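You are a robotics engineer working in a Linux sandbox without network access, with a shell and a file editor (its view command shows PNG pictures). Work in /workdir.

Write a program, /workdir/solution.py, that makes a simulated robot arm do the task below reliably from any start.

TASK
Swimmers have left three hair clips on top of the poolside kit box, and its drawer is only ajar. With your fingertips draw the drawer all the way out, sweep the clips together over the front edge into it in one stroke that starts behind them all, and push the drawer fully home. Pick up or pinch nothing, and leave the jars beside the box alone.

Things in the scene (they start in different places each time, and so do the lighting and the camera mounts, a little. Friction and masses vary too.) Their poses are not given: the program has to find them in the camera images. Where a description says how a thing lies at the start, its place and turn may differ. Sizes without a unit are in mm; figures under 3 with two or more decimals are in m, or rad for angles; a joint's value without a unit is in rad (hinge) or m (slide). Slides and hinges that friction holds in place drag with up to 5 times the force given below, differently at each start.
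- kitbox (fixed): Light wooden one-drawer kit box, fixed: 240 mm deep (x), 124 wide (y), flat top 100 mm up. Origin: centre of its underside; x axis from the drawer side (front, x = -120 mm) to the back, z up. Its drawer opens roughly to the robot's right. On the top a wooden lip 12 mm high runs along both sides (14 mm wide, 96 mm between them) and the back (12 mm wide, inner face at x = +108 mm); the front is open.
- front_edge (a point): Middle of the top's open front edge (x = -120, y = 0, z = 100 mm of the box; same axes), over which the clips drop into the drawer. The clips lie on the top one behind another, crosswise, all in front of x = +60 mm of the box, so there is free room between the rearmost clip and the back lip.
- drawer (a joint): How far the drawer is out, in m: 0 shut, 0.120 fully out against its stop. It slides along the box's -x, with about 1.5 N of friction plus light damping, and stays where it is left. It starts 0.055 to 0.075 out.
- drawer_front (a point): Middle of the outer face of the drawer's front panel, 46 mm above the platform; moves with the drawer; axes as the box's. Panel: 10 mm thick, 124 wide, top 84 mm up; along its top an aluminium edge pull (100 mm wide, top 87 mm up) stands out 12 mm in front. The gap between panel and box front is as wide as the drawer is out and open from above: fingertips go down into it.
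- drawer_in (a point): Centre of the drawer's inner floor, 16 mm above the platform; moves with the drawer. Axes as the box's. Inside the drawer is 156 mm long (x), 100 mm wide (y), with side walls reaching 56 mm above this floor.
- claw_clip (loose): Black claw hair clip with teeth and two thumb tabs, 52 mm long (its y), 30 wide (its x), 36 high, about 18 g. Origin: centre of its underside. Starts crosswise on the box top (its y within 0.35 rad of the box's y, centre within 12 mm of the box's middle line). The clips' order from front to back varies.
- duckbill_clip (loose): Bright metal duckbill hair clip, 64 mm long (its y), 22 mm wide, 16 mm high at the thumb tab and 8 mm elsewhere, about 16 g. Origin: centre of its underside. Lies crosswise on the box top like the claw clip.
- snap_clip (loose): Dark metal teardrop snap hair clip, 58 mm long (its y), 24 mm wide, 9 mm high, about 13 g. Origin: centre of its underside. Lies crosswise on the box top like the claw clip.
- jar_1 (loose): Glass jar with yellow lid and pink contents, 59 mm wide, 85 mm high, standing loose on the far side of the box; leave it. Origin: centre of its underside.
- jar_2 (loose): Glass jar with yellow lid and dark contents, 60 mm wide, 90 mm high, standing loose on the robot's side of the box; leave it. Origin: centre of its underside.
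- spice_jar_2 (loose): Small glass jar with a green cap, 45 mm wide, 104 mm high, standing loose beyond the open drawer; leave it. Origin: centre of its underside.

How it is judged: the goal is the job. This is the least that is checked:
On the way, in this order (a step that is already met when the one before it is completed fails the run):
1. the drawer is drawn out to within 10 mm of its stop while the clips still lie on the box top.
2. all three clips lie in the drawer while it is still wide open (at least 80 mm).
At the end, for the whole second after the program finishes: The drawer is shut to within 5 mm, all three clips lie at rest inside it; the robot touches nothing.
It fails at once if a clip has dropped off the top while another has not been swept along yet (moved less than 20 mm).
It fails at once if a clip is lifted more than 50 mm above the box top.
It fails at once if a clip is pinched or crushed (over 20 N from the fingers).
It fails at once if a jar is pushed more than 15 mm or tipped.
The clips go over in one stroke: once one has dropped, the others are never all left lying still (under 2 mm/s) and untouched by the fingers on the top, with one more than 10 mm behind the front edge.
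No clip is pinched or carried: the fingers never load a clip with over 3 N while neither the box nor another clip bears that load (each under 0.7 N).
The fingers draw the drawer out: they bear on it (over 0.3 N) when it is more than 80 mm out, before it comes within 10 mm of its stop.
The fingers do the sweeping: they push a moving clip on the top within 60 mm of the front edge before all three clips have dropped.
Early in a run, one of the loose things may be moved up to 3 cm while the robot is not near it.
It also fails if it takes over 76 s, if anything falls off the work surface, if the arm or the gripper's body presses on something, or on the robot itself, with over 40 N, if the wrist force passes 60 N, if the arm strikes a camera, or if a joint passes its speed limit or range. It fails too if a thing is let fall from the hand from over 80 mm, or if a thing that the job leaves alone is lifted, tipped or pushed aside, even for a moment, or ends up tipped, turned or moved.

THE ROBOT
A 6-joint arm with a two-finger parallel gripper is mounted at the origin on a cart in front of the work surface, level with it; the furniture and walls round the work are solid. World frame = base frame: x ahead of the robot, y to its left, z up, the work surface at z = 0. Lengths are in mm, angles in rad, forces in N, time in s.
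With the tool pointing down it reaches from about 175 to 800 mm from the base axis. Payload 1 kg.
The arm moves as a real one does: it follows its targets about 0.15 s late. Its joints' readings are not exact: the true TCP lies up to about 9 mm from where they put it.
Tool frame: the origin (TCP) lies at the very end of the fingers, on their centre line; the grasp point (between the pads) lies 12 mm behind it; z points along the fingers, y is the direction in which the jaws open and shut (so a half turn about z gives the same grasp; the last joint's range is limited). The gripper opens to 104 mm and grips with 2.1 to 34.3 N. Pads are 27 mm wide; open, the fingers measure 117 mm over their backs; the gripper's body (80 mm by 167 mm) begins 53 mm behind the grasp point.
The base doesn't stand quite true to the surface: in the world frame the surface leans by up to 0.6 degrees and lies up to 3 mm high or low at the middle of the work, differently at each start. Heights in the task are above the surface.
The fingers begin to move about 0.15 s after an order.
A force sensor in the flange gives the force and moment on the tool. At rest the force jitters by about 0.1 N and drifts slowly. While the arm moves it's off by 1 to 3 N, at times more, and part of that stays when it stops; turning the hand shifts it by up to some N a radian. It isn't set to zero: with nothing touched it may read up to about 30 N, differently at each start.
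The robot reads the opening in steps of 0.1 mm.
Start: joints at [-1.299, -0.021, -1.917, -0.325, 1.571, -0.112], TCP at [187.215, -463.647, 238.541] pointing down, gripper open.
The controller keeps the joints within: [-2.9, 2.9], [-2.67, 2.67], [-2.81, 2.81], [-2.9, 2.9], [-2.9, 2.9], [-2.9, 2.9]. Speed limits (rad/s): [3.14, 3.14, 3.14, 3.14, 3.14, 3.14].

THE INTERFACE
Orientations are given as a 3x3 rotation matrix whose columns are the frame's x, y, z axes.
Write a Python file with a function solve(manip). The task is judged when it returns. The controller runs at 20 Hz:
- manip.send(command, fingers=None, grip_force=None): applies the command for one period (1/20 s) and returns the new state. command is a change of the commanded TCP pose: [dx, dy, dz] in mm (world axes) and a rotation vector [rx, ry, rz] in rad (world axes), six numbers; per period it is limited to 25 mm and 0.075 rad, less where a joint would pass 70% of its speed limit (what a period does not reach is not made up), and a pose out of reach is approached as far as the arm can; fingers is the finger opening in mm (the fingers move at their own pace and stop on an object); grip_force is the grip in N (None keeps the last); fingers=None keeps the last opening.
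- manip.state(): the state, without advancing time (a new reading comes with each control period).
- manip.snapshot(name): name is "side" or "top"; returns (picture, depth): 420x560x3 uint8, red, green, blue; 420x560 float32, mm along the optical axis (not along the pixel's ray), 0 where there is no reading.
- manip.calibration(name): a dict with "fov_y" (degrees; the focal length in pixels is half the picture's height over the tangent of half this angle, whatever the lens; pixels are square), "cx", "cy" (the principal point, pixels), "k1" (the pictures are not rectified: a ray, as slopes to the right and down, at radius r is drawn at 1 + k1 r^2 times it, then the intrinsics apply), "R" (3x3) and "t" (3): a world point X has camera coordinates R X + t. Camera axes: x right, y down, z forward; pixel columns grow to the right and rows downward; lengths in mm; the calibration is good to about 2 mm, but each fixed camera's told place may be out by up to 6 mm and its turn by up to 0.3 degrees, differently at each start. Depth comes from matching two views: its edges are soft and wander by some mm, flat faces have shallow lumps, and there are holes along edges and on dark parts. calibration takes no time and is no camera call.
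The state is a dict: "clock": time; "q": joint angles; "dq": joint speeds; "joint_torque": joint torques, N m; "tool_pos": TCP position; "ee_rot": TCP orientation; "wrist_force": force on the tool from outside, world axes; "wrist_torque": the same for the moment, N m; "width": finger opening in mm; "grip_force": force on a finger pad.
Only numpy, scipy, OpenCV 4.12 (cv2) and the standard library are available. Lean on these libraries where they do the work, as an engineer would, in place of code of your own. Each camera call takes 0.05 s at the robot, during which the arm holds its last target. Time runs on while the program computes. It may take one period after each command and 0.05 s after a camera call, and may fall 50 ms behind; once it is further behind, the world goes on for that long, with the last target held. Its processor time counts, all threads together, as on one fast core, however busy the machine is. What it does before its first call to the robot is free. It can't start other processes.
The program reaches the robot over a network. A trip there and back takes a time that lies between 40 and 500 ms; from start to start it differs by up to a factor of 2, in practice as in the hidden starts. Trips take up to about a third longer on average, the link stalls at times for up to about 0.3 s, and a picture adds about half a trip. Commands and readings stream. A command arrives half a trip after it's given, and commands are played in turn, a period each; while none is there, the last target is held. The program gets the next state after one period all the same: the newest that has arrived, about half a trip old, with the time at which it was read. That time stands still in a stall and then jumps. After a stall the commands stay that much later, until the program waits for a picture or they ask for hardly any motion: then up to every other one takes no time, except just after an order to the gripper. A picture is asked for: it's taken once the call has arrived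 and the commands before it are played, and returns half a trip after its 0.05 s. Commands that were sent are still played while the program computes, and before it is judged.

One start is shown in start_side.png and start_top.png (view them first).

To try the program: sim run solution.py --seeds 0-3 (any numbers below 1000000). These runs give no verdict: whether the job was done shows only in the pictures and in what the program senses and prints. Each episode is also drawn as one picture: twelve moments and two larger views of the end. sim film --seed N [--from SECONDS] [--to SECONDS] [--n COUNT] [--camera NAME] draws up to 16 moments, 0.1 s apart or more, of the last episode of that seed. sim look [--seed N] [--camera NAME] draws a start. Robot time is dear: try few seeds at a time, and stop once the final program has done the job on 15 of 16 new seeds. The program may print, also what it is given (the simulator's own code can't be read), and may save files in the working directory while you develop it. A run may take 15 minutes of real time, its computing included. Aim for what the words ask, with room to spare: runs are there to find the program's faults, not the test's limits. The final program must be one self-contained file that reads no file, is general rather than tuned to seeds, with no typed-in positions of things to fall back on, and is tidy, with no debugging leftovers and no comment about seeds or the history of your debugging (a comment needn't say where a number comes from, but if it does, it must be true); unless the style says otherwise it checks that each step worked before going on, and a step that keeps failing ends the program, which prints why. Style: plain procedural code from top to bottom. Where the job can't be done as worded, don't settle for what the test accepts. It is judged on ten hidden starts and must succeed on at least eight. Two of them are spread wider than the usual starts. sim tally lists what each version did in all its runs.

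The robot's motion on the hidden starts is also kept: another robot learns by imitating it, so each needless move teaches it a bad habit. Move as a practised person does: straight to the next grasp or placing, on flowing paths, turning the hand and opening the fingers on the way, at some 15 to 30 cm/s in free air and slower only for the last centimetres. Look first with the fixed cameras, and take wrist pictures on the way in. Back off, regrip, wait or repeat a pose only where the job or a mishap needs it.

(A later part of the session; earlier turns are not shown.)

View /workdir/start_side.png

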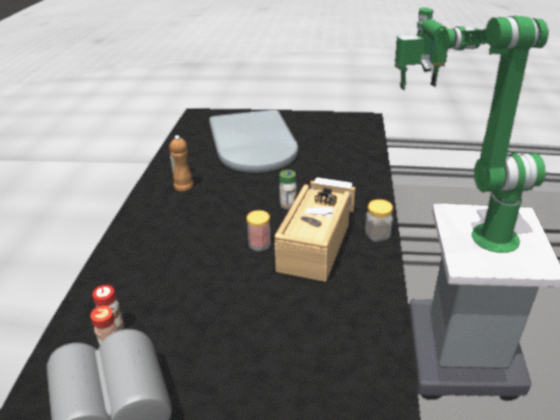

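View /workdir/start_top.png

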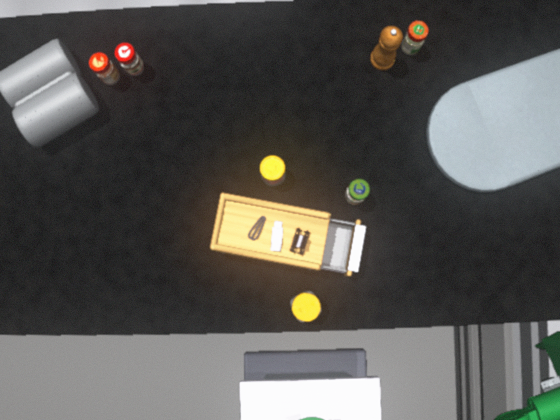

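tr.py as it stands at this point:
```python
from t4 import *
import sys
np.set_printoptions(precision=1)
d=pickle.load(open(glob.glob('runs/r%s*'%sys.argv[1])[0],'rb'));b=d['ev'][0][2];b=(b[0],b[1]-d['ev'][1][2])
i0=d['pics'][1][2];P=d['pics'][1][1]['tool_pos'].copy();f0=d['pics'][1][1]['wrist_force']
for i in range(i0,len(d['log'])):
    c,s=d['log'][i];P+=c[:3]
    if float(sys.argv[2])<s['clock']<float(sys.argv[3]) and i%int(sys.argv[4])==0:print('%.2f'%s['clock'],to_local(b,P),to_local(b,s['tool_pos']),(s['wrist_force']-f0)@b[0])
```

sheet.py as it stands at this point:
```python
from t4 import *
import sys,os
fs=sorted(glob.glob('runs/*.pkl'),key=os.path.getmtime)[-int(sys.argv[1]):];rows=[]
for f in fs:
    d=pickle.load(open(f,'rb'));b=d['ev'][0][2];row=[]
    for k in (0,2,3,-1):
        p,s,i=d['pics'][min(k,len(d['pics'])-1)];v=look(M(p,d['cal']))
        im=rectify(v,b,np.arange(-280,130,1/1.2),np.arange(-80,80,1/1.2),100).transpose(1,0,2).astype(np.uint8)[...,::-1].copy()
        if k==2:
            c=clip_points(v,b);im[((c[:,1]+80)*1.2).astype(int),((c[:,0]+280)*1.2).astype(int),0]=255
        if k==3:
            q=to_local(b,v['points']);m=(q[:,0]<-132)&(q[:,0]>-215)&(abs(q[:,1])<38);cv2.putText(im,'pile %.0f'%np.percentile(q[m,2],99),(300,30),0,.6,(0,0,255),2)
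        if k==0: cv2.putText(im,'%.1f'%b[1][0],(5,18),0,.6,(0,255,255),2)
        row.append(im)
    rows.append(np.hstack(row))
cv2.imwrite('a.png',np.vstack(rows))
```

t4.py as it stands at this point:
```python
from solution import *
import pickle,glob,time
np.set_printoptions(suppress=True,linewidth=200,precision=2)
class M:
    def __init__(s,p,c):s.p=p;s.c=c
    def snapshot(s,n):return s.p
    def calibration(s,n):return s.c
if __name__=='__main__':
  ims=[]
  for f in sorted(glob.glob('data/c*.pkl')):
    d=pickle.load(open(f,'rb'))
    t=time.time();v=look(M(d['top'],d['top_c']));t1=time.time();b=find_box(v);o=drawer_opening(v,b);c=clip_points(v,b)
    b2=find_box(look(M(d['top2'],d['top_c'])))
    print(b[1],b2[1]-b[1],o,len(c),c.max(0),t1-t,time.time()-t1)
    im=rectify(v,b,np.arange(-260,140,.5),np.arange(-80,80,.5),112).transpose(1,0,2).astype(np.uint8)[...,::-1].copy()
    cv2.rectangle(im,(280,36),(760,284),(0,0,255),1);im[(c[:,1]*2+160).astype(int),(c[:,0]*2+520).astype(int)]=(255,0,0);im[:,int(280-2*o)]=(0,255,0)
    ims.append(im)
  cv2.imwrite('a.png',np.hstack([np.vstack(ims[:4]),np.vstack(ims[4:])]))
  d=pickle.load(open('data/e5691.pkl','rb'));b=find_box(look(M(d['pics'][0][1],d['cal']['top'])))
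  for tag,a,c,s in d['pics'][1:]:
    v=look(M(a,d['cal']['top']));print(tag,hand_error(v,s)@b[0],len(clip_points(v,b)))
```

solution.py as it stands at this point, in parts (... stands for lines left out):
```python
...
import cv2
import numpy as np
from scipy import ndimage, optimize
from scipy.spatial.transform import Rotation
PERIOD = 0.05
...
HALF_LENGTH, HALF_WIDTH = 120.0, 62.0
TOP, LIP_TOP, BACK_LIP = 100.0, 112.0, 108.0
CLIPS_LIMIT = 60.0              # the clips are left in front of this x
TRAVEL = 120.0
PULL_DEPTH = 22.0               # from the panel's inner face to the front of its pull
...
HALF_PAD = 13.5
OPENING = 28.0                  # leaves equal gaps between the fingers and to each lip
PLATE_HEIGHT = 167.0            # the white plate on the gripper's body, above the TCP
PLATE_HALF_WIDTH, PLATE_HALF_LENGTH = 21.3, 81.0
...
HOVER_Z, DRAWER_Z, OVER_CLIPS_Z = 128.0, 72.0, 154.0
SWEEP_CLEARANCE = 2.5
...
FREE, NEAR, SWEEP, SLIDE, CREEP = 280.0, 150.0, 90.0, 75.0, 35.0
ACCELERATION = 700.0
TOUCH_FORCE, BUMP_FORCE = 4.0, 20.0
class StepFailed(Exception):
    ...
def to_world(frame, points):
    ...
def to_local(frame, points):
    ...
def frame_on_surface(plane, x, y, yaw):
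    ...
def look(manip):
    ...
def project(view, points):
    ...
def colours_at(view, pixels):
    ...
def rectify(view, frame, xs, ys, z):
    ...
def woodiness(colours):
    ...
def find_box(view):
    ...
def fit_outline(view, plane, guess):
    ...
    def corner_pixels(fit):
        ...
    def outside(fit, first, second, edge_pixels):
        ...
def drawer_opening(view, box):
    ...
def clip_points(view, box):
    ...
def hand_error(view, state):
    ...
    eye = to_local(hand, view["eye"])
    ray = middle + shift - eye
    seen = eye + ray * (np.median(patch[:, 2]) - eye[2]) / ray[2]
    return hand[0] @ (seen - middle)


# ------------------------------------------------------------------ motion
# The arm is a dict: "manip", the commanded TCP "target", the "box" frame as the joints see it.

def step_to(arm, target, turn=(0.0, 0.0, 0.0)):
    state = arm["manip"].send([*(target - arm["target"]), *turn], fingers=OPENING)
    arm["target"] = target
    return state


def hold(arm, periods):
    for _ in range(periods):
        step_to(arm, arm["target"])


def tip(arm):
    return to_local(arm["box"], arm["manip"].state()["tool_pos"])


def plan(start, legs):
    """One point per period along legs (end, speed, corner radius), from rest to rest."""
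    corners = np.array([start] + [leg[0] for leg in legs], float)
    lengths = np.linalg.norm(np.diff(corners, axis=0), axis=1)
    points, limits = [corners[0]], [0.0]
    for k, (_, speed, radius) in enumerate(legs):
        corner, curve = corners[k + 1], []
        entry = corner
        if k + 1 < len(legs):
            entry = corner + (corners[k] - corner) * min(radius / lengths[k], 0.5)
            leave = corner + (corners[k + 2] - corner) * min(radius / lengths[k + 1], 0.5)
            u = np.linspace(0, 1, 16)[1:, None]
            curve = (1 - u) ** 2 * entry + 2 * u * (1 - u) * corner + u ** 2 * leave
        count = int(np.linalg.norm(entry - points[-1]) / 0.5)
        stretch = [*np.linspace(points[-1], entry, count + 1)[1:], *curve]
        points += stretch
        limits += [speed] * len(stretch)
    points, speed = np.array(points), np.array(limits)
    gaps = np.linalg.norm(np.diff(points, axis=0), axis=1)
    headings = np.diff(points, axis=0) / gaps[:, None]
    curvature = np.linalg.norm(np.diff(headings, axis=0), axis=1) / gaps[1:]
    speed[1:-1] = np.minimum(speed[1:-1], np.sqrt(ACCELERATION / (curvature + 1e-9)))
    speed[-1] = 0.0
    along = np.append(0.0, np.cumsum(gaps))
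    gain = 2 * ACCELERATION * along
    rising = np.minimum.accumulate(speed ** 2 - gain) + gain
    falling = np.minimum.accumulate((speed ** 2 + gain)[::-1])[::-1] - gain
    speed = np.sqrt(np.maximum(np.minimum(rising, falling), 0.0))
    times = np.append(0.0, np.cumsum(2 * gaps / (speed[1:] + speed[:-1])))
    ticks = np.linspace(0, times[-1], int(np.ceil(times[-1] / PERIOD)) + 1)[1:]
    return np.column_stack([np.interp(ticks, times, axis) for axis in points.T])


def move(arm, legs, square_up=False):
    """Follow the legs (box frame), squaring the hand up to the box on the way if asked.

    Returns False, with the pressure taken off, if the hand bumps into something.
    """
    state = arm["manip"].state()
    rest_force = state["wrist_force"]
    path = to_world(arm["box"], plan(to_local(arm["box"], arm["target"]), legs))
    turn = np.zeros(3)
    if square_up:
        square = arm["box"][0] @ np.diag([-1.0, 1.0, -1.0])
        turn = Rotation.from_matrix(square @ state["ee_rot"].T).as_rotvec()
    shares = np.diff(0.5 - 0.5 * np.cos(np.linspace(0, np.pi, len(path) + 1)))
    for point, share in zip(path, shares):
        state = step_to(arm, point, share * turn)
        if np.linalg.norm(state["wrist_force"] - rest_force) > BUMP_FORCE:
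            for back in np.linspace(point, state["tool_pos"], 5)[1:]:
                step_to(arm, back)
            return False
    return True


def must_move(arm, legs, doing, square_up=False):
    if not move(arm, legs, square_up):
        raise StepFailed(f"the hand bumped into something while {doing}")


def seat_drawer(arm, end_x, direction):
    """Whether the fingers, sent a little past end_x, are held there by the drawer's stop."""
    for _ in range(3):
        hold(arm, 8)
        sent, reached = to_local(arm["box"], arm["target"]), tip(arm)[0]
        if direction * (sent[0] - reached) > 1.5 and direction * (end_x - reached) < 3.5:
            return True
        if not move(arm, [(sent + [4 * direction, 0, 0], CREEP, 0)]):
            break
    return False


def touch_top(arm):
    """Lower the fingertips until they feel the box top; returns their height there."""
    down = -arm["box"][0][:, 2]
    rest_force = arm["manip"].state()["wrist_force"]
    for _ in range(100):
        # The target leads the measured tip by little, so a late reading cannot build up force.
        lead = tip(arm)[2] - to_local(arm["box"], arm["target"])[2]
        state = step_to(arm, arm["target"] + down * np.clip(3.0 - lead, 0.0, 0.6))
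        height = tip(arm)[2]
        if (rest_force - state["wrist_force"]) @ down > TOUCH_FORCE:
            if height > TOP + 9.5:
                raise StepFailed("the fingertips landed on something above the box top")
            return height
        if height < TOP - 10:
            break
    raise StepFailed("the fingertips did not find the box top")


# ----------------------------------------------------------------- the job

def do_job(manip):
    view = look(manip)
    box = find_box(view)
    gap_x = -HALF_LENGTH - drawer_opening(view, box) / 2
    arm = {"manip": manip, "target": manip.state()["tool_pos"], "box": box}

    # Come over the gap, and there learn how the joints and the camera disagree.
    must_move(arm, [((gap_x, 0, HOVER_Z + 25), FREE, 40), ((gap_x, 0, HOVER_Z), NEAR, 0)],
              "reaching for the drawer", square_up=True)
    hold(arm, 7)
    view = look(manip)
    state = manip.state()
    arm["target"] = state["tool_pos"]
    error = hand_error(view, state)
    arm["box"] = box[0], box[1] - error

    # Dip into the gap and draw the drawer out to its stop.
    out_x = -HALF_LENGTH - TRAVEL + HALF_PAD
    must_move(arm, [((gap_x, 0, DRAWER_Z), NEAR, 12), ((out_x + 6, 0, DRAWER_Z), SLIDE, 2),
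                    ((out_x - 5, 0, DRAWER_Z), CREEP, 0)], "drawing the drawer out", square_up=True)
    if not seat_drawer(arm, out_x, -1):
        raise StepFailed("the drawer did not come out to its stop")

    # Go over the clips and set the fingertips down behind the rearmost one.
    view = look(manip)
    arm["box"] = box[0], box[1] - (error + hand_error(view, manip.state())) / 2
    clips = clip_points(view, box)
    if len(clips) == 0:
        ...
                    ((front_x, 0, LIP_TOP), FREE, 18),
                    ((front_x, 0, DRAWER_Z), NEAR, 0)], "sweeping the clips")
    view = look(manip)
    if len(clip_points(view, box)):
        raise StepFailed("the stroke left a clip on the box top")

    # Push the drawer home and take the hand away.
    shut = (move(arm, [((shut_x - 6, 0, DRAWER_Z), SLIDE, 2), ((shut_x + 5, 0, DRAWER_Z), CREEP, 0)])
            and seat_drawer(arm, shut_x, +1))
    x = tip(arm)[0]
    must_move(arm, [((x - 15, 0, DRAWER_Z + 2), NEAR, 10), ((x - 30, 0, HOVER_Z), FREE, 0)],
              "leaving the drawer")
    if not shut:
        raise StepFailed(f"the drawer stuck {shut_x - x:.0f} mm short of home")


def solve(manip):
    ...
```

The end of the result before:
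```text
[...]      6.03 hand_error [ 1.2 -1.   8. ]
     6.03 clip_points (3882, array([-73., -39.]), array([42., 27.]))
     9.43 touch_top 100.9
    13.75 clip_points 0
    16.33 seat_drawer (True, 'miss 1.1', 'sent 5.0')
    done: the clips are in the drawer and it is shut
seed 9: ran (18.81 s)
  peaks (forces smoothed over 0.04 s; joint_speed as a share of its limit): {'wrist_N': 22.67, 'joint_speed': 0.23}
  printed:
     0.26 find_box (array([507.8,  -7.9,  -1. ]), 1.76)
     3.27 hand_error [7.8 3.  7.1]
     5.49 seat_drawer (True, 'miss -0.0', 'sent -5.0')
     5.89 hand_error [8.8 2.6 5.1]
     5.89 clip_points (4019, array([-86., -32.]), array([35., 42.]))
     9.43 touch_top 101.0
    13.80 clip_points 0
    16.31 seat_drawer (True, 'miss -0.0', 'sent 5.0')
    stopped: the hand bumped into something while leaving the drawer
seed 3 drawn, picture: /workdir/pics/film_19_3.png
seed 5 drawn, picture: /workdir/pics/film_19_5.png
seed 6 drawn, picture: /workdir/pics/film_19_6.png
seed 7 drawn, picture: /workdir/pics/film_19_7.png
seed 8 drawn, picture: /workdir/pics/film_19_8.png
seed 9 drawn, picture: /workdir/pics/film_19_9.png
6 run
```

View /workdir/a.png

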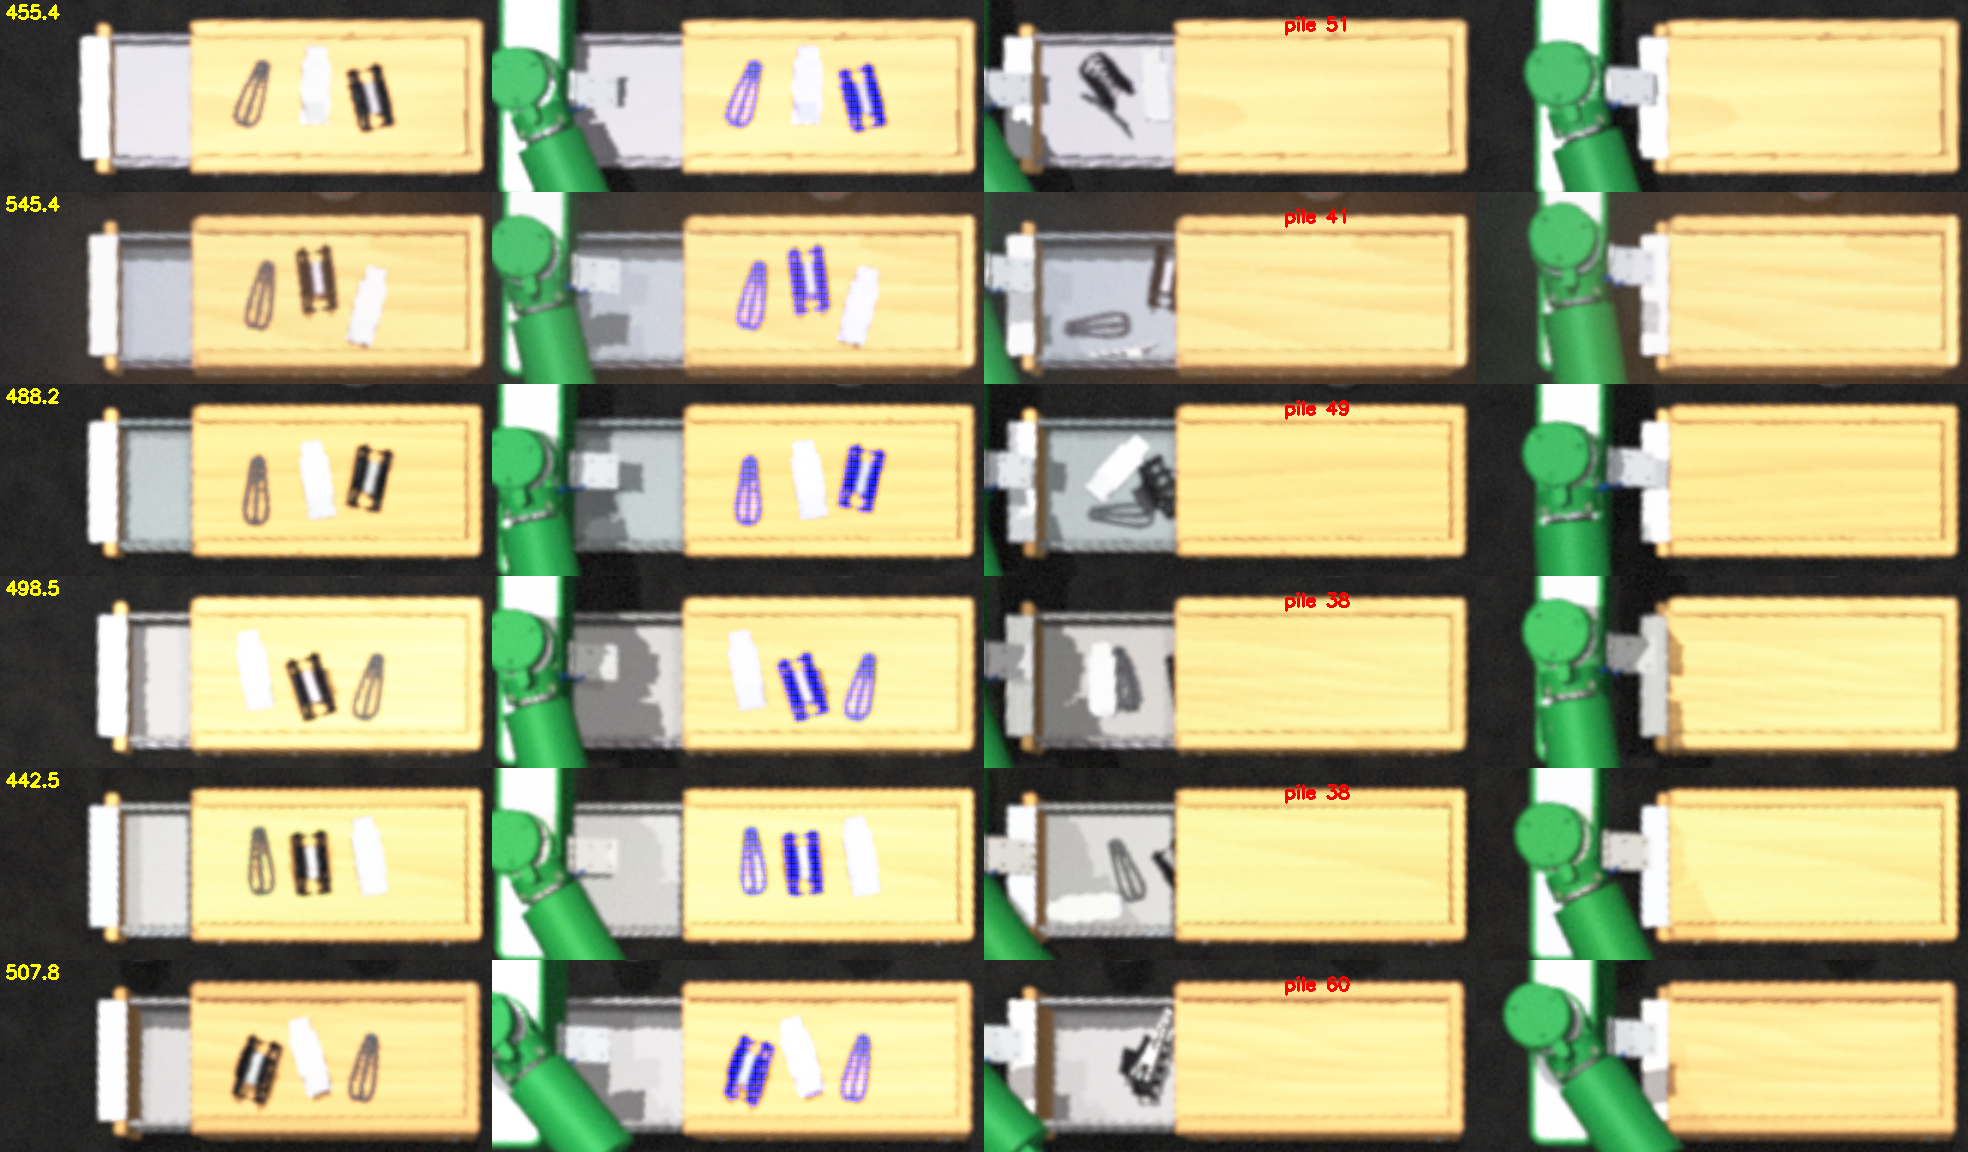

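```bash
cd /workdir; python3 tr.py 507 13.8 18 2; echo; python3 tr.py 455 15.2 17.6 2; echo; python3 tr.py 507 3.5 7 3; sim film --seed 9 --from 9.6 --to 12.9 --n 12 --camera side
```

```text
13.86 [-283.9    0.5   73. ] [-286.2   -0.2   73.4] [-1.2  0.5  1.2]
13.97 [-276.6    0.5   73. ] [-286.1   -0.3   73.2] [-0.9 -0.2  0.8]
14.07 [-269.3    0.5   73. ] [-286.1   -0.2   73. ] [-1.5  0.2  0.8]
14.20 [-261.9    0.5   73. ] [-283.4    0.6   71.3] [-1.2 -0.2 -0. ]
14.30 [-254.6    0.5   73. ] [-277.5    0.5   71. ] [-1.2 -0.1  0.4]
14.41 [-247.3    0.5   73. ] [-271.2    0.8   71.7] [-5.2 -2.6 -2. ]
14.49 [-240.     0.5   73. ] [-265.     0.8   71.8] [-4.8 -1.1 -2. ]
14.57 [-232.6    0.5   73. ] [-259.2    0.9   71.8] [-4.3 -1.5 -1.8]
14.67 [-225.3    0.5   73. ] [-251.6    0.9   71.9] [-4.9 -0.9 -2.7]
14.77 [-218.     0.5   73. ] [-244.1    0.9   71.9] [-4.7 -0.3 -2.1]
14.91 [-210.7    0.5   73. ] [-234.5    0.9   72. ] [-5.  -0.2 -2.4]
14.99 [-203.4    0.5   73. ] [-228.7    0.9   72. ] [-4.3  1.  -2.1]
15.11 [-196.     0.5   73. ] [-220.5    0.7   72.5] [-4.4  2.2 -1.3]
15.20 [-188.7    0.5   73. ] [-213.8    0.5   72.7] [-4.1  3.1 -0.4]
15.30 [-181.4    0.5   73. ] [-206.5    0.3   73. ] [-4.1  2.7 -1.4]
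15.41 [-174.1    0.5   73. ] [-198.4    0.1   73.1] [-4.5  3.  -0.5]
15.47 [-166.7    0.5   73. ] [-194.1   -0.    73.2] [-6.1  3.2 -1.1]
15.56 [-159.8    0.5   73. ] [-187.3   -0.2   73.2] [-4.4  2.6  0.4]
15.68 [-156.2    0.5   73. ] [-178.7   -0.3   73.3] [-4.1  2.6  0.6]
15.80 [-152.7    0.5   73. ] [-169.5   -0.4   73.3] [-4.9  2.8  1.2]
15.89 [-150.2    0.5   73. ] [-162.9   -0.5   73.3] [-4.7  2.5  1.6]
16.01 [-150.2    0.5   73. ] [-156.7   -0.6   73.3] [-5.2  3.9  1.8]
16.08 [-150.2    0.5   73. ] [-155.3   -0.5   73.5] [-10.3  -1.9  -4.2]
16.20 [-150.2    0.5   73. ] [-155.3   -0.3   73.7] [-16.8  -7.8 -10.1]
16.31 [-150.2    0.5   73. ] [-155.2   -0.3   73.7] [-17.2  -8.5 -10.7]
16.39 [-153.7    0.5   73.3] [-155.3   -0.3   73.7] [-17.9  -8.8 -10.7]
16.49 [-163.6    0.5   74.6] [-155.3   -0.3   73.7] [-18.2  -8.8 -10.8]
16.59 [-171.     0.5   80.2] [-155.3   -0.3   73.7] [-17.8  -8.6 -11. ]
16.71 [-174.8    0.5   91.2] [-155.3   -0.2   73.8] [-13.   -6.2  -7.6]
16.77 [-179.4    0.5  107.9] [-155.3   -0.3   73.5] [-4.5  0.4 -1.7]
16.90 [-175.     0.1  105.1] [-159.9   -2.1   77.1] [-1.1 -0.2  0.5]
17.00 [-162.1   -0.8   84.4] [-165.7   -1.7   84.6] [-0.9  1.1 -0.5]

15.24 [-188.4    0.4   73.4] [-225.2    1.5   73.4] [-6.2 -0.7 -1.1]
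15.37 [-181.1    0.4   73.4] [-222.4    1.5   73.5] [-7.3 -2.4 -1.8]
15.47 [-173.8    0.4   73.4] [-217.2    1.4   73.5] [-6.3 -1.6 -2.7]
15.54 [-166.4    0.4   73.4] [-212.2    1.4   73.5] [-6.9 -1.2 -1.4]
15.64 [-159.5    0.4   73.4] [-205.1    1.4   73.5] [-6.5 -1.4 -0.2]
15.74 [-155.9    0.4   73.4] [-197.9    1.4   73.6] [-6.7 -0.7 -0.4]
15.84 [-152.5    0.4   73.4] [-190.7    1.4   73.6] [-6.7  0.3 -0.3]
15.97 [-149.9    0.4   73.4] [-181.7    1.3   73.6] [-7.5  0.7  1. ]
16.07 [-149.9    0.4   73.4] [-174.5    1.3   73.7] [-6.9  2.4  0.2]
16.14 [-149.9    0.4   73.4] [-169.3    1.3   73.7] [-6.8  3.2  2.4]
16.26 [-149.9    0.4   73.4] [-163.7    1.3   73.7] [-6.1  2.6  3.4]
16.36 [-149.9    0.4   73.4] [-159.9    1.3   73.7] [-7.2  3.   2.5]
16.47 [-147.9    0.4   73.4] [-157.2    1.2   73.7] [-6.4  3.2  2.9]
16.57 [-145.9    0.4   73.4] [-156.4    1.2   73.7] [-6.2  2.8  2.5]
16.65 [-145.9    0.4   73.4] [-156.2    1.2   73.7] [-6.4  3.5  2.5]
16.77 [-145.9    0.4   73.4] [-155.3    1.3   73.8] [-8.5  2.7  1.3]
16.82 [-145.9    0.4   73.4] [-155.3    1.3   73.8] [-10.    1.7   0.1]
16.97 [-145.9    0.4   73.4] [-155.3    1.3   73.9] [-10.5   1.7   0.3]
17.07 [-149.3    0.4   73.6] [-155.3    1.3   73.9] [-10.2   1.7   0.4]
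17.17 [-159.3    0.4   74.5] [-155.3    1.3   73.9] [-10.3   1.5   0.4]
17.26 [-168.7    0.4   77.7] [-155.3    1.3   73.9] [-10.3   1.6   0.6]
17.32 [-173.4    0.4   86.3] [-155.3    1.3   73.9] [-9.6  1.3  0.3]
17.47 [-177.3    0.4  100.3] [-155.3    1.4   73.3] [ 0.4 -0.2 -0.7]
17.57 [-181.7    0.4  116.4] [-160.7    1.6   74.8] [ 1.4 -0.  -0.4]

3.52 [-149.3   -6.2  118.1] [-148.8   -9.4  138.6] [-1.4 -0.2  0.6]
3.68 [-148.7   -3.3   96.2] [-148.6   -9.4  135.1] [-1.   0.9  1. ]
3.83 [-149.2   -0.8   77.9] [-147.4   -7.7  120.9] [-1.2 -0.2  0.6]
3.98 [-159.4   -0.    72. ] [-146.6   -4.7   99.7] [-0.9  0.1  0.6]
4.12 [-170.5   -0.    72. ] [-146.6   -2.1   81.3] [-1.   0.1  0.5]
4.28 [-181.6   -0.    72. ] [-153.    -0.6   71.8] [-0.5  1.1  0.9]
4.42 [-192.7    0.    72. ] [-164.5   -0.7   71.3] [4.3 1.6 3.3]
4.58 [-203.7    0.    72. ] [-174.    -1.1   71. ] [3.2 1.9 1.8]
4.71 [-214.8   -0.    72. ] [-183.5   -1.1   71. ] [ 2.4 -0.6  0.7]
4.86 [-223.8   -0.    72. ] [-195.    -1.2   71. ] [ 2.5 -1.4 -1.3]
4.98 [-229.    0.   72.] [-204.4   -1.2   71. ] [ 2.5 -2.3 -1.8]
5.17 [-231.5    0.    72. ] [-218.6   -0.7   71.5] [ 3.  -1.6 -1.4]
5.33 [-231.5    0.    72. ] [-225.1   -0.6   71.6] [ 1.9 -2.5 -1.5]
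5.47 [-231.5    0.    72. ] [-226.5   -0.7   71.5] [11.8  4.7  6.3]
5.98 [-228.1    0.1   72.7] [-226.5   -0.8   71.5] [12.8  5.5  7.2]
6.17 [-214.3    0.5   78.7] [-226.5   -0.8   71.5] [12.7  5.4  7. ]
6.32 [-201.6    0.5   97.7] [-226.4   -0.5   71.7] [ 1.5 -2.  -2.1]
6.46 [-181.5    0.5  128.1] [-223.4    1.8   77.4] [-1.5 -0.7  0.3]
6.60 [-156.1    1.   148.5] [-210.5    1.9   90.3] [-0.6 -0.4  0.1]
6.76 [-129.3    1.9  154.8] [-192.     1.1  118.2] [-1.3 -0.5 -0.1]
6.92 [-107.8    2.8  155. ] [-167.4    0.7  143.9] [-1.3 -0.4  1.7]
picture: /workdir/pics/part_1_9.png
```

View /workdir/pics/part_1_9.png

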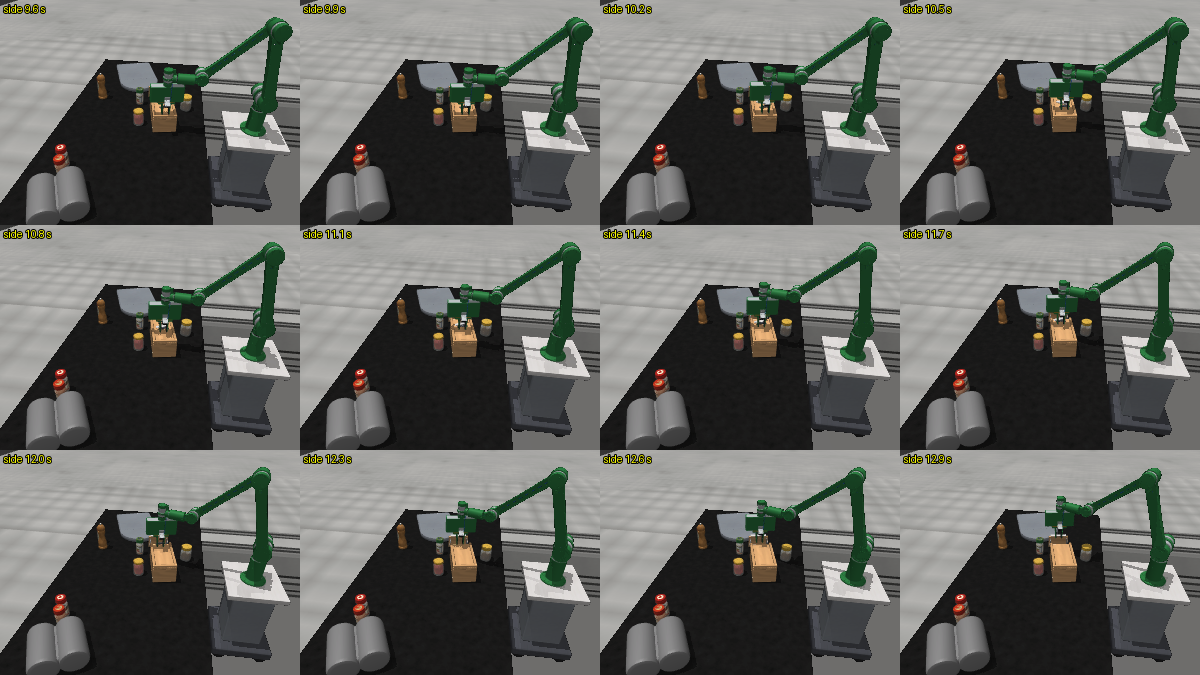

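```bash
cd /workdir; python3 - <<'E'
s=open('solution.py').read()
def rep(a,b):
    global s
    assert s.count(a)==1,a
    s=s.replace(a,b)
rep('''# The arm is a dict: "manip", the commanded TCP "target", the "box" frame as the joints see it.
''','''# The arm is a dict: "manip", the commanded TCP "target", the "box" frame as the joints see it,
# and "free_force", what the wrist reads with nothing touched.
''')
rep('''def hold(arm, periods):
    for _ in range(periods):
        step_to(arm, arm["target"])


''','')
rep('''def plan(start''','''def resistance(arm, heading):
    """The force that opposes a motion along heading (world axes)."""
    force = arm["free_force"] - arm["manip"].state()["wrist_force"]
    return force @ heading / np.linalg.norm(heading)


def plan(start''')
rep('''    state = arm["manip"].state()
    rest_force = state["wrist_force"]
    path''','''    path''')
rep('square @ state["ee_rot"].T','square @ arm["manip"].state()["ee_rot"].T')
rep('''        state = step_to(arm, point, share * turn)
        if np.linalg.norm(state["wrist_force"] - rest_force) > BUMP_FORCE:''','''        heading = point - arm["target"]
        state = step_to(arm, point, share * turn)
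        if resistance(arm, heading) > BUMP_FORCE:''')
a=s.index("def seat_drawer");b=s.index("def touch_top")
s=s[:a]+'''def slide_drawer(arm, lead_in, end_x, direction):
    """Follow the lead-in legs, then slide the drawer until the fingers feel its stop at end_x.

    Returns whether they did.
    """
    if not move(arm, lead_in + [((end_x - 6 * direction, 0, DRAWER_Z), SLIDE, 2),
                                ((end_x + 2 * direction, 0, DRAWER_Z), CREEP, 0)], square_up=True):
        return False
    heading = direction * arm["box"][0][:, 0]
    drag = [resistance(arm, heading)]   # the readings lag, so this one is from the slide
    for period in range(60):
        remaining = direction * (end_x - tip(arm)[0])
        force = resistance(arm, heading)
        if remaining < 4.5 and force > np.median(drag) + TOUCH_FORCE:
            return True
        if remaining < -8 or force > BUMP_FORCE:
            break
        if remaining > 6:
            drag.append(force)
        caught_up = remaining < 4.5 or period > 12
        step_to(arm, arm["target"] + 0.5 * caught_up * heading)
    return False


'''+s[b:]
rep('''    rest_force = arm["manip"].state()["wrist_force"]
    for _''','''    unloaded = resistance(arm, down)
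    for _''')
rep('''        state = step_to(arm, arm["target"] + down''','''        step_to(arm, arm["target"] + down''')
rep('(rest_force - state["wrist_force"]) @ down > TOUCH_FORCE','resistance(arm, down) > unloaded + TOUCH_FORCE')
rep('''    arm = {"manip": manip, "target": manip.state()["tool_pos"], "box": box}
''','''    state = manip.state()
    arm = {"manip": manip, "target": state["tool_pos"], "box": box,
           "free_force": state["wrist_force"]}
''')
rep("    hold(arm, 7)\n","    for _ in range(7):\n        step_to(arm, arm[\"target\"])\n")
rep('''    arm["target"] = state["tool_pos"]
    error = hand_error(view, state)
    arm["box"] = box[0], box[1] - error
''','''    error = hand_error(view, state)
    arm.update(target=state["tool_pos"], box=(box[0], box[1] - error),
               free_force=state["wrist_force"])
''')
a=s.index('    must_move(arm, [((gap_x, 0, DRAWER_Z)');b=s.index('        raise StepFailed("the drawer did not come')
s=s[:a]+'''    dip = [((gap_x, 0, tip(arm)[2] - 20), NEAR, 12), ((gap_x, 0, DRAWER_Z), NEAR, 12)]
    if not slide_drawer(arm, dip, out_x, -1):
'''+s[b:]
a=s.index('    shut = (move');b=s.index('    x = tip(arm)[0]')
s=s[:a]+"    shut = slide_drawer(arm, [], shut_x, +1)\n"+s[b:]
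rep('''def slide_drawer(arm, lead_in, end_x, direction):''','''def slide_drawer(arm, lead_in, end_x, direction, square_up=False):''')
rep('''CREEP, 0)], square_up=True):''','''CREEP, 0)], square_up):''')
rep("slide_drawer(arm, dip, out_x, -1)","slide_drawer(arm, dip, out_x, -1, square_up=True)")
rep('''    view = look(manip)
    if len(clip_points(view, box)):''','''    if len(clip_points(look(manip), box)):''')
open('solution.py','w').write(s)
t=open('tail.txt').read().replace("'seat_drawer'","'slide_drawer'").replace("-a[1]","-a[2]")
open('tail.txt','w').write(t)
E
cat solution.py tail.txt > dbg.py; sim run dbg.py --seeds 100-105 | grep -v -e drawn -e printed;  python3 sheet.py 6
```

View /workdir/a.png

```text
seed 100: ran (19.02 s, 0.07 s of it while the program computed)
  peaks (forces smoothed over 0.04 s; joint_speed as a share of its limit): {'wrist_N': 16.6, 'joint_speed': 0.34}
     0.30 find_box (array([579.1, 121.5,  -3.5]), 1.25)
     3.65 hand_error [-1.1 -5.2  8.4]
     6.14 slide_drawer (True, 'miss -1.4', 'sent -7.5')
     6.48 hand_error [ 0.3 -6.4  5.4]
     6.48 clip_points (3951, array([-79., -34.]), array([37., 41.]))
     9.86 touch_top 102.8
    14.09 clip_points 0
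    16.40 slide_drawer (True, 'miss -2.1', 'sent 3.0')
    done: the clips are in the drawer and it is shut
seed 101: ran (19.36 s, 0.07 s of it while the program computed)
  peaks (forces smoothed over 0.04 s; joint_speed as a share of its limit): {'wrist_N': 19.27, 'joint_speed': 0.27}
     0.32 find_box (array([547.3,  91.7,  -0.4]), 1.63)
     3.66 hand_error [0.8 0.7 9.1]
     6.04 slide_drawer (True, 'miss 0.3', 'sent -6.0')
     6.35 hand_error [1.7 2.4 9.7]
     6.35 clip_points (3867, array([-79., -39.]), array([49., 39.]))
    10.05 touch_top 101.2
    14.23 clip_points 0
    16.86 slide_drawer (True, 'miss 1.0', 'sent 6.5')
    done: the clips are in the drawer and it is shut
seed 102: ran (19.27 s, 0.05 s of it while the program computed)
  peaks (forces smoothed over 0.04 s; joint_speed as a share of its limit): {'wrist_N': 19.31, 'joint_speed': 0.32}
     0.23 find_box (array([486.5, 197.1,   2.7]), 1.43)
     3.55 hand_error [ 6.4  5.4 10.8]
     5.85 slide_drawer (True, 'miss -0.5', 'sent -6.0')
     6.10 hand_error [7.9 5.4 8.1]
     6.10 clip_points (4239, array([-83., -33.]), array([44., 37.]))
     9.84 touch_top 99.3
    14.15 clip_points 0
    16.85 slide_drawer (True, 'miss -0.9', 'sent 6.5')
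    done: the clips are in the drawer and it is shut
seed 103: ran (17.93 s, 0.06 s of it while the program computed)
  peaks (forces smoothed over 0.04 s; joint_speed as a share of its limit): {'wrist_N': 29.28, 'joint_speed': 0.25}
     0.23 find_box (array([478.1,  11.9,  -5.5]), 1.82)
     3.17 hand_error [ 1.6 11.4  3.8]
     5.31 slide_drawer (True, 'miss 0.1', 'sent -5.0')
     5.58 hand_error [ 2.3 11.3  3.6]
     5.58 clip_points (3803, array([-82., -38.]), array([43., 39.]))
     9.12 touch_top 100.3
    13.31 clip_points 0
    15.54 slide_drawer (True, 'miss 0.0', 'sent 3.5')
    done: the clips are in the drawer and it is shut
seed 104: ran (19.17 s, 0.05 s of it while the program computed)
  peaks (forces smoothed over 0.04 s; joint_speed as a share of its limit): {'wrist_N': 16.75, 'joint_speed': 0.31}
     0.22 find_box (array([611.6, 117.4,  -2.8]), 1.31)
     3.64 hand_error [-4.5  4.3  5.7]
     5.67 slide_drawer (True, 'miss 1.0', 'sent -3.5')
     6.01 hand_error [-3.2  3.7  4.4]
     6.01 clip_points (3992, array([-78., -24.]), array([42., 41.]))
     9.67 touch_top 100.2
    13.92 clip_points 0
    16.57 slide_drawer (True, 'miss 0.5', 'sent 6.5')
    done: the clips are in the drawer and it is shut
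seed 105: ran (19.68 s)
  peaks (forces smoothed over 0.04 s; joint_speed as a share of its limit): {'wrist_N': 15.04, 'joint_speed': 0.26}
     0.15 find_box (array([598.6, 190.2,   2.5]), 1.57)
     3.73 hand_error [ 5.2 10.2  6.5]
     6.06 slide_drawer (True, 'miss 0.3', 'sent -6.5')
     6.31 hand_error [ 6.3 10.   4.8]
     6.31 clip_points (3680, array([-80., -39.]), array([44., 27.]))
    10.01 touch_top 98.1
    14.32 clip_points 0
    17.20 slide_drawer (True, 'miss -0.0', 'sent 8.5')
    done: the clips are in the drawer and it is shut
6 run
```

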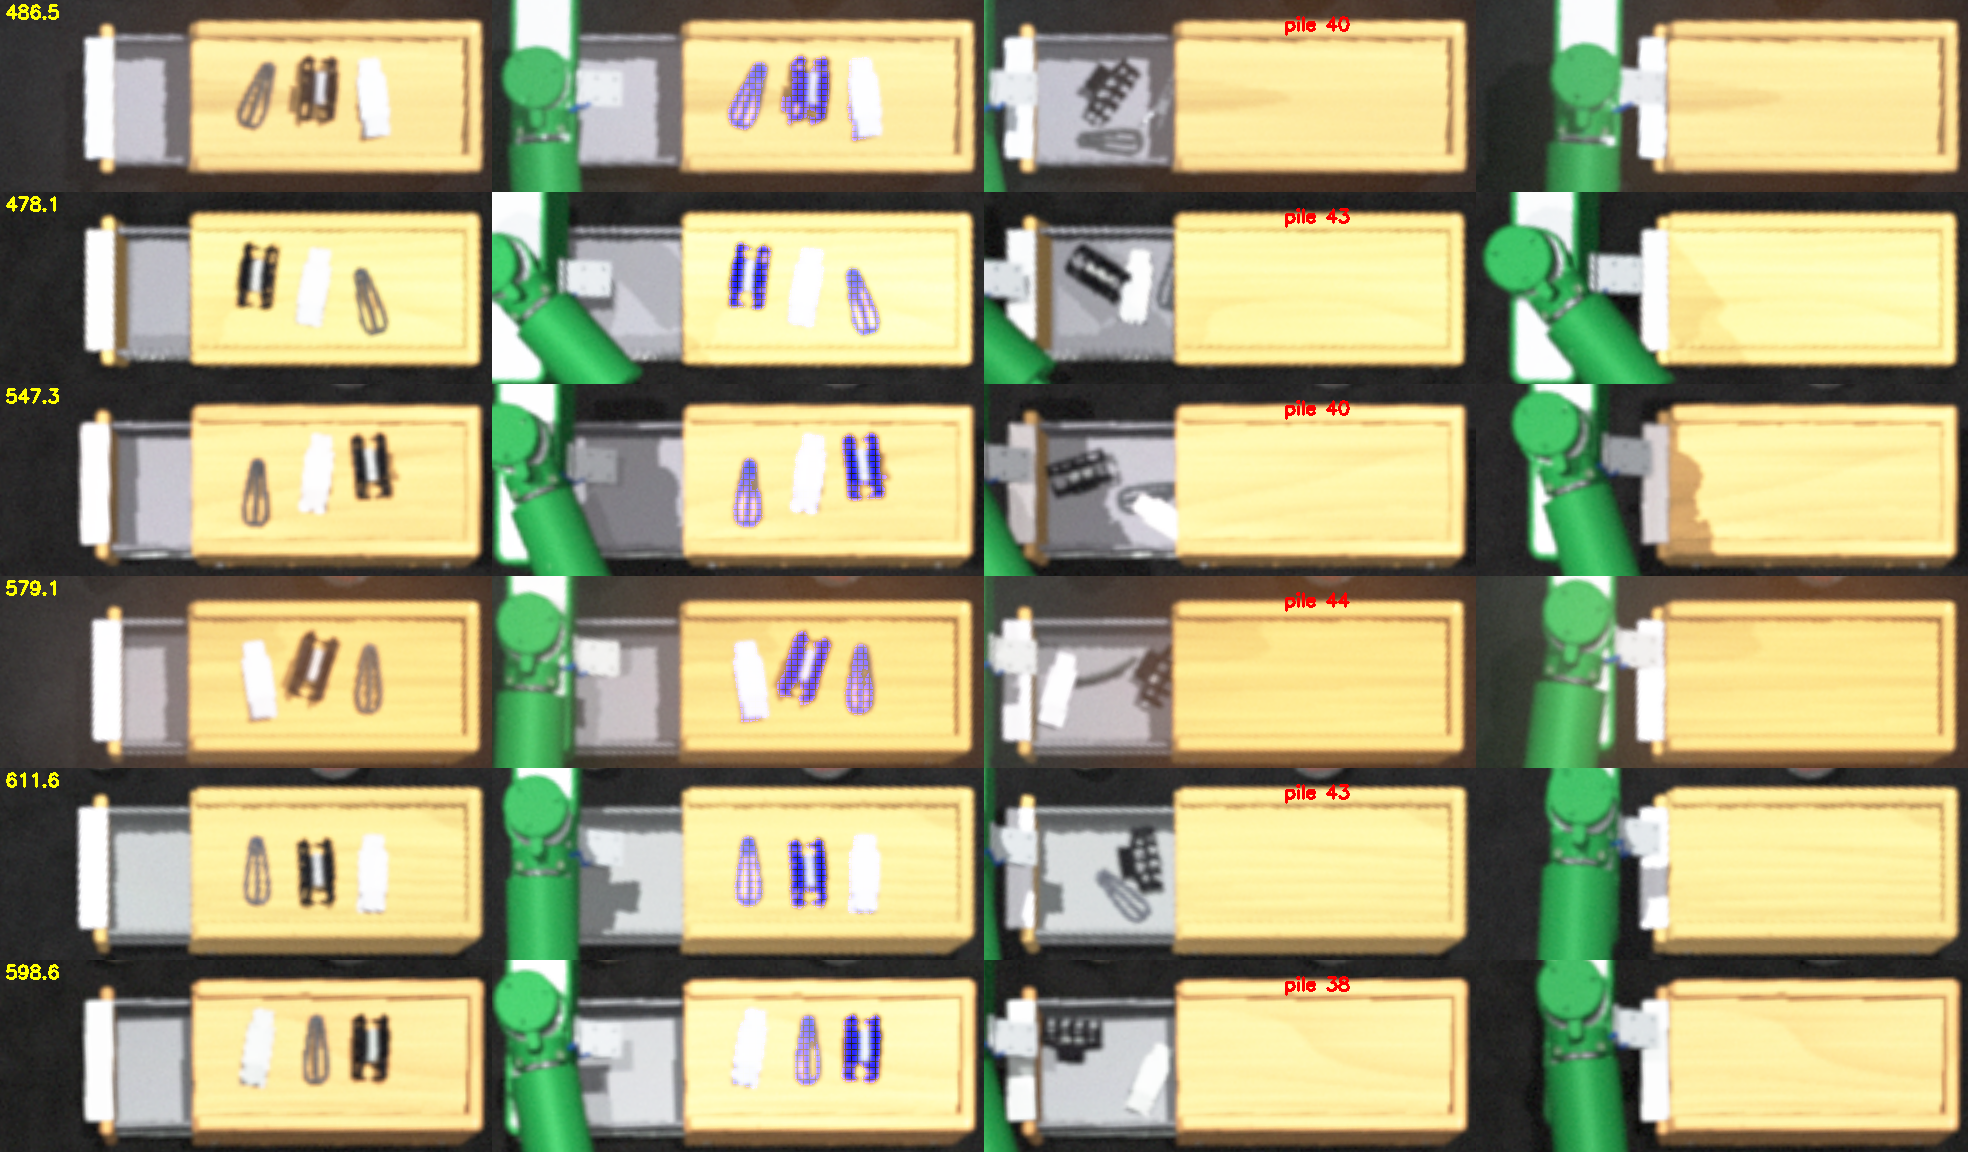

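```bash
cd /workdir; cat > chk.py <<'E'
from t4 import *
import solution,sys,os
np.set_printoptions(precision=1)
mm=cv2.minMaxLoc;sc=[]
def spy(a):r=mm(a);sc.append(round(r[1],2));return r
cv2.minMaxLoc=spy
ims=[];fits=[]
for f in sorted(glob.glob('runs/*.pkl'),key=os.path.getmtime)[-int(sys.argv[1]):]:
    d=pickle.load(open(f,'rb'));b=d['ev'][0][2];sc.clear();V=[look(M(p,d['cal'])) for p,s,i in d['pics']]
    for k in(1,2):hand_error(V[k],d['pics'][k][1])
    e=np.mean([x[2] for x in d['ev'] if x[0]=='hand_error'],0);bb=(b[0],b[1]-e);f0=d['pics'][1][1]['wrist_force']
    i0,zt=[(x[1],x[2]) for x in d['ev'] if x[0]=='touch_top'][0]
    L=d['log'][i0:d['pics'][3][2]];P=to_local(bb,[s['tool_pos'] for c,s in L]);F=(np.array([s['wrist_force'] for c,s in L])-f0)@b[0];m=(P[:,0]<45)&(P[:,0]>-125)
    print(f,'score',sc,'sweep |F|max',abs(F[m]).max(0),'clear',(P[m,2].min()-zt).round(1),(P[m,2].max()-zt).round(1))
    a,c=V[0]['picture'],V[-1]['picture'];u,v=project(V[0],to_world(b,[-50,0,50]))
    ims.append(np.hstack([cv2.getRectSubPix(x.astype(np.uint8)[...,::-1].copy(),(240,230),(u,v)) for x in(a,c,np.clip(abs(a-c)*2,0,255))]))
    im=rectify(V[0],b,np.arange(-140,140,.4),np.arange(-80,80,.4),112).transpose(1,0,2).astype(np.uint8)[...,::-1].copy();cv2.rectangle(im,(50,45),(650,355),(0,0,255),1);cv2.rectangle(im,(50,80),(620,320),(255,0,0),1);fits.append(im)
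h=len(ims)//2
cv2.imwrite('b.png',np.hstack([np.vstack(ims[:h]),np.vstack(ims[h:])]));cv2.imwrite('c.png',np.hstack([np.vstack(fits[:h]),np.vstack(fits[h:])]))
E
python3 chk.py 6
```

View /workdir/b.png

View /workdir/c.png

```text
runs/r48651.pkl score [0.56, 0.54] sweep |F|max [1.3 1.3 1.5] clear 2.2 2.4
runs/r47812.pkl score [0.55, 0.55] sweep |F|max [1.  2.1 1.3] clear 1.9 2.0
runs/r54730.pkl score [0.56, 0.56] sweep |F|max [1.3 1.3 1.6] clear 2.1 3.0
runs/r57907.pkl score [0.56, 0.56] sweep |F|max [2.  1.5 1.4] clear 1.9 2.3
runs/r61164.pkl score [0.54, 0.55] sweep |F|max [1.1 1.7 1.4] clear 1.8 2.2
runs/r59862.pkl score [0.58, 0.58] sweep |F|max [1.3 1.8 1.5] clear 1.8 2.3
```

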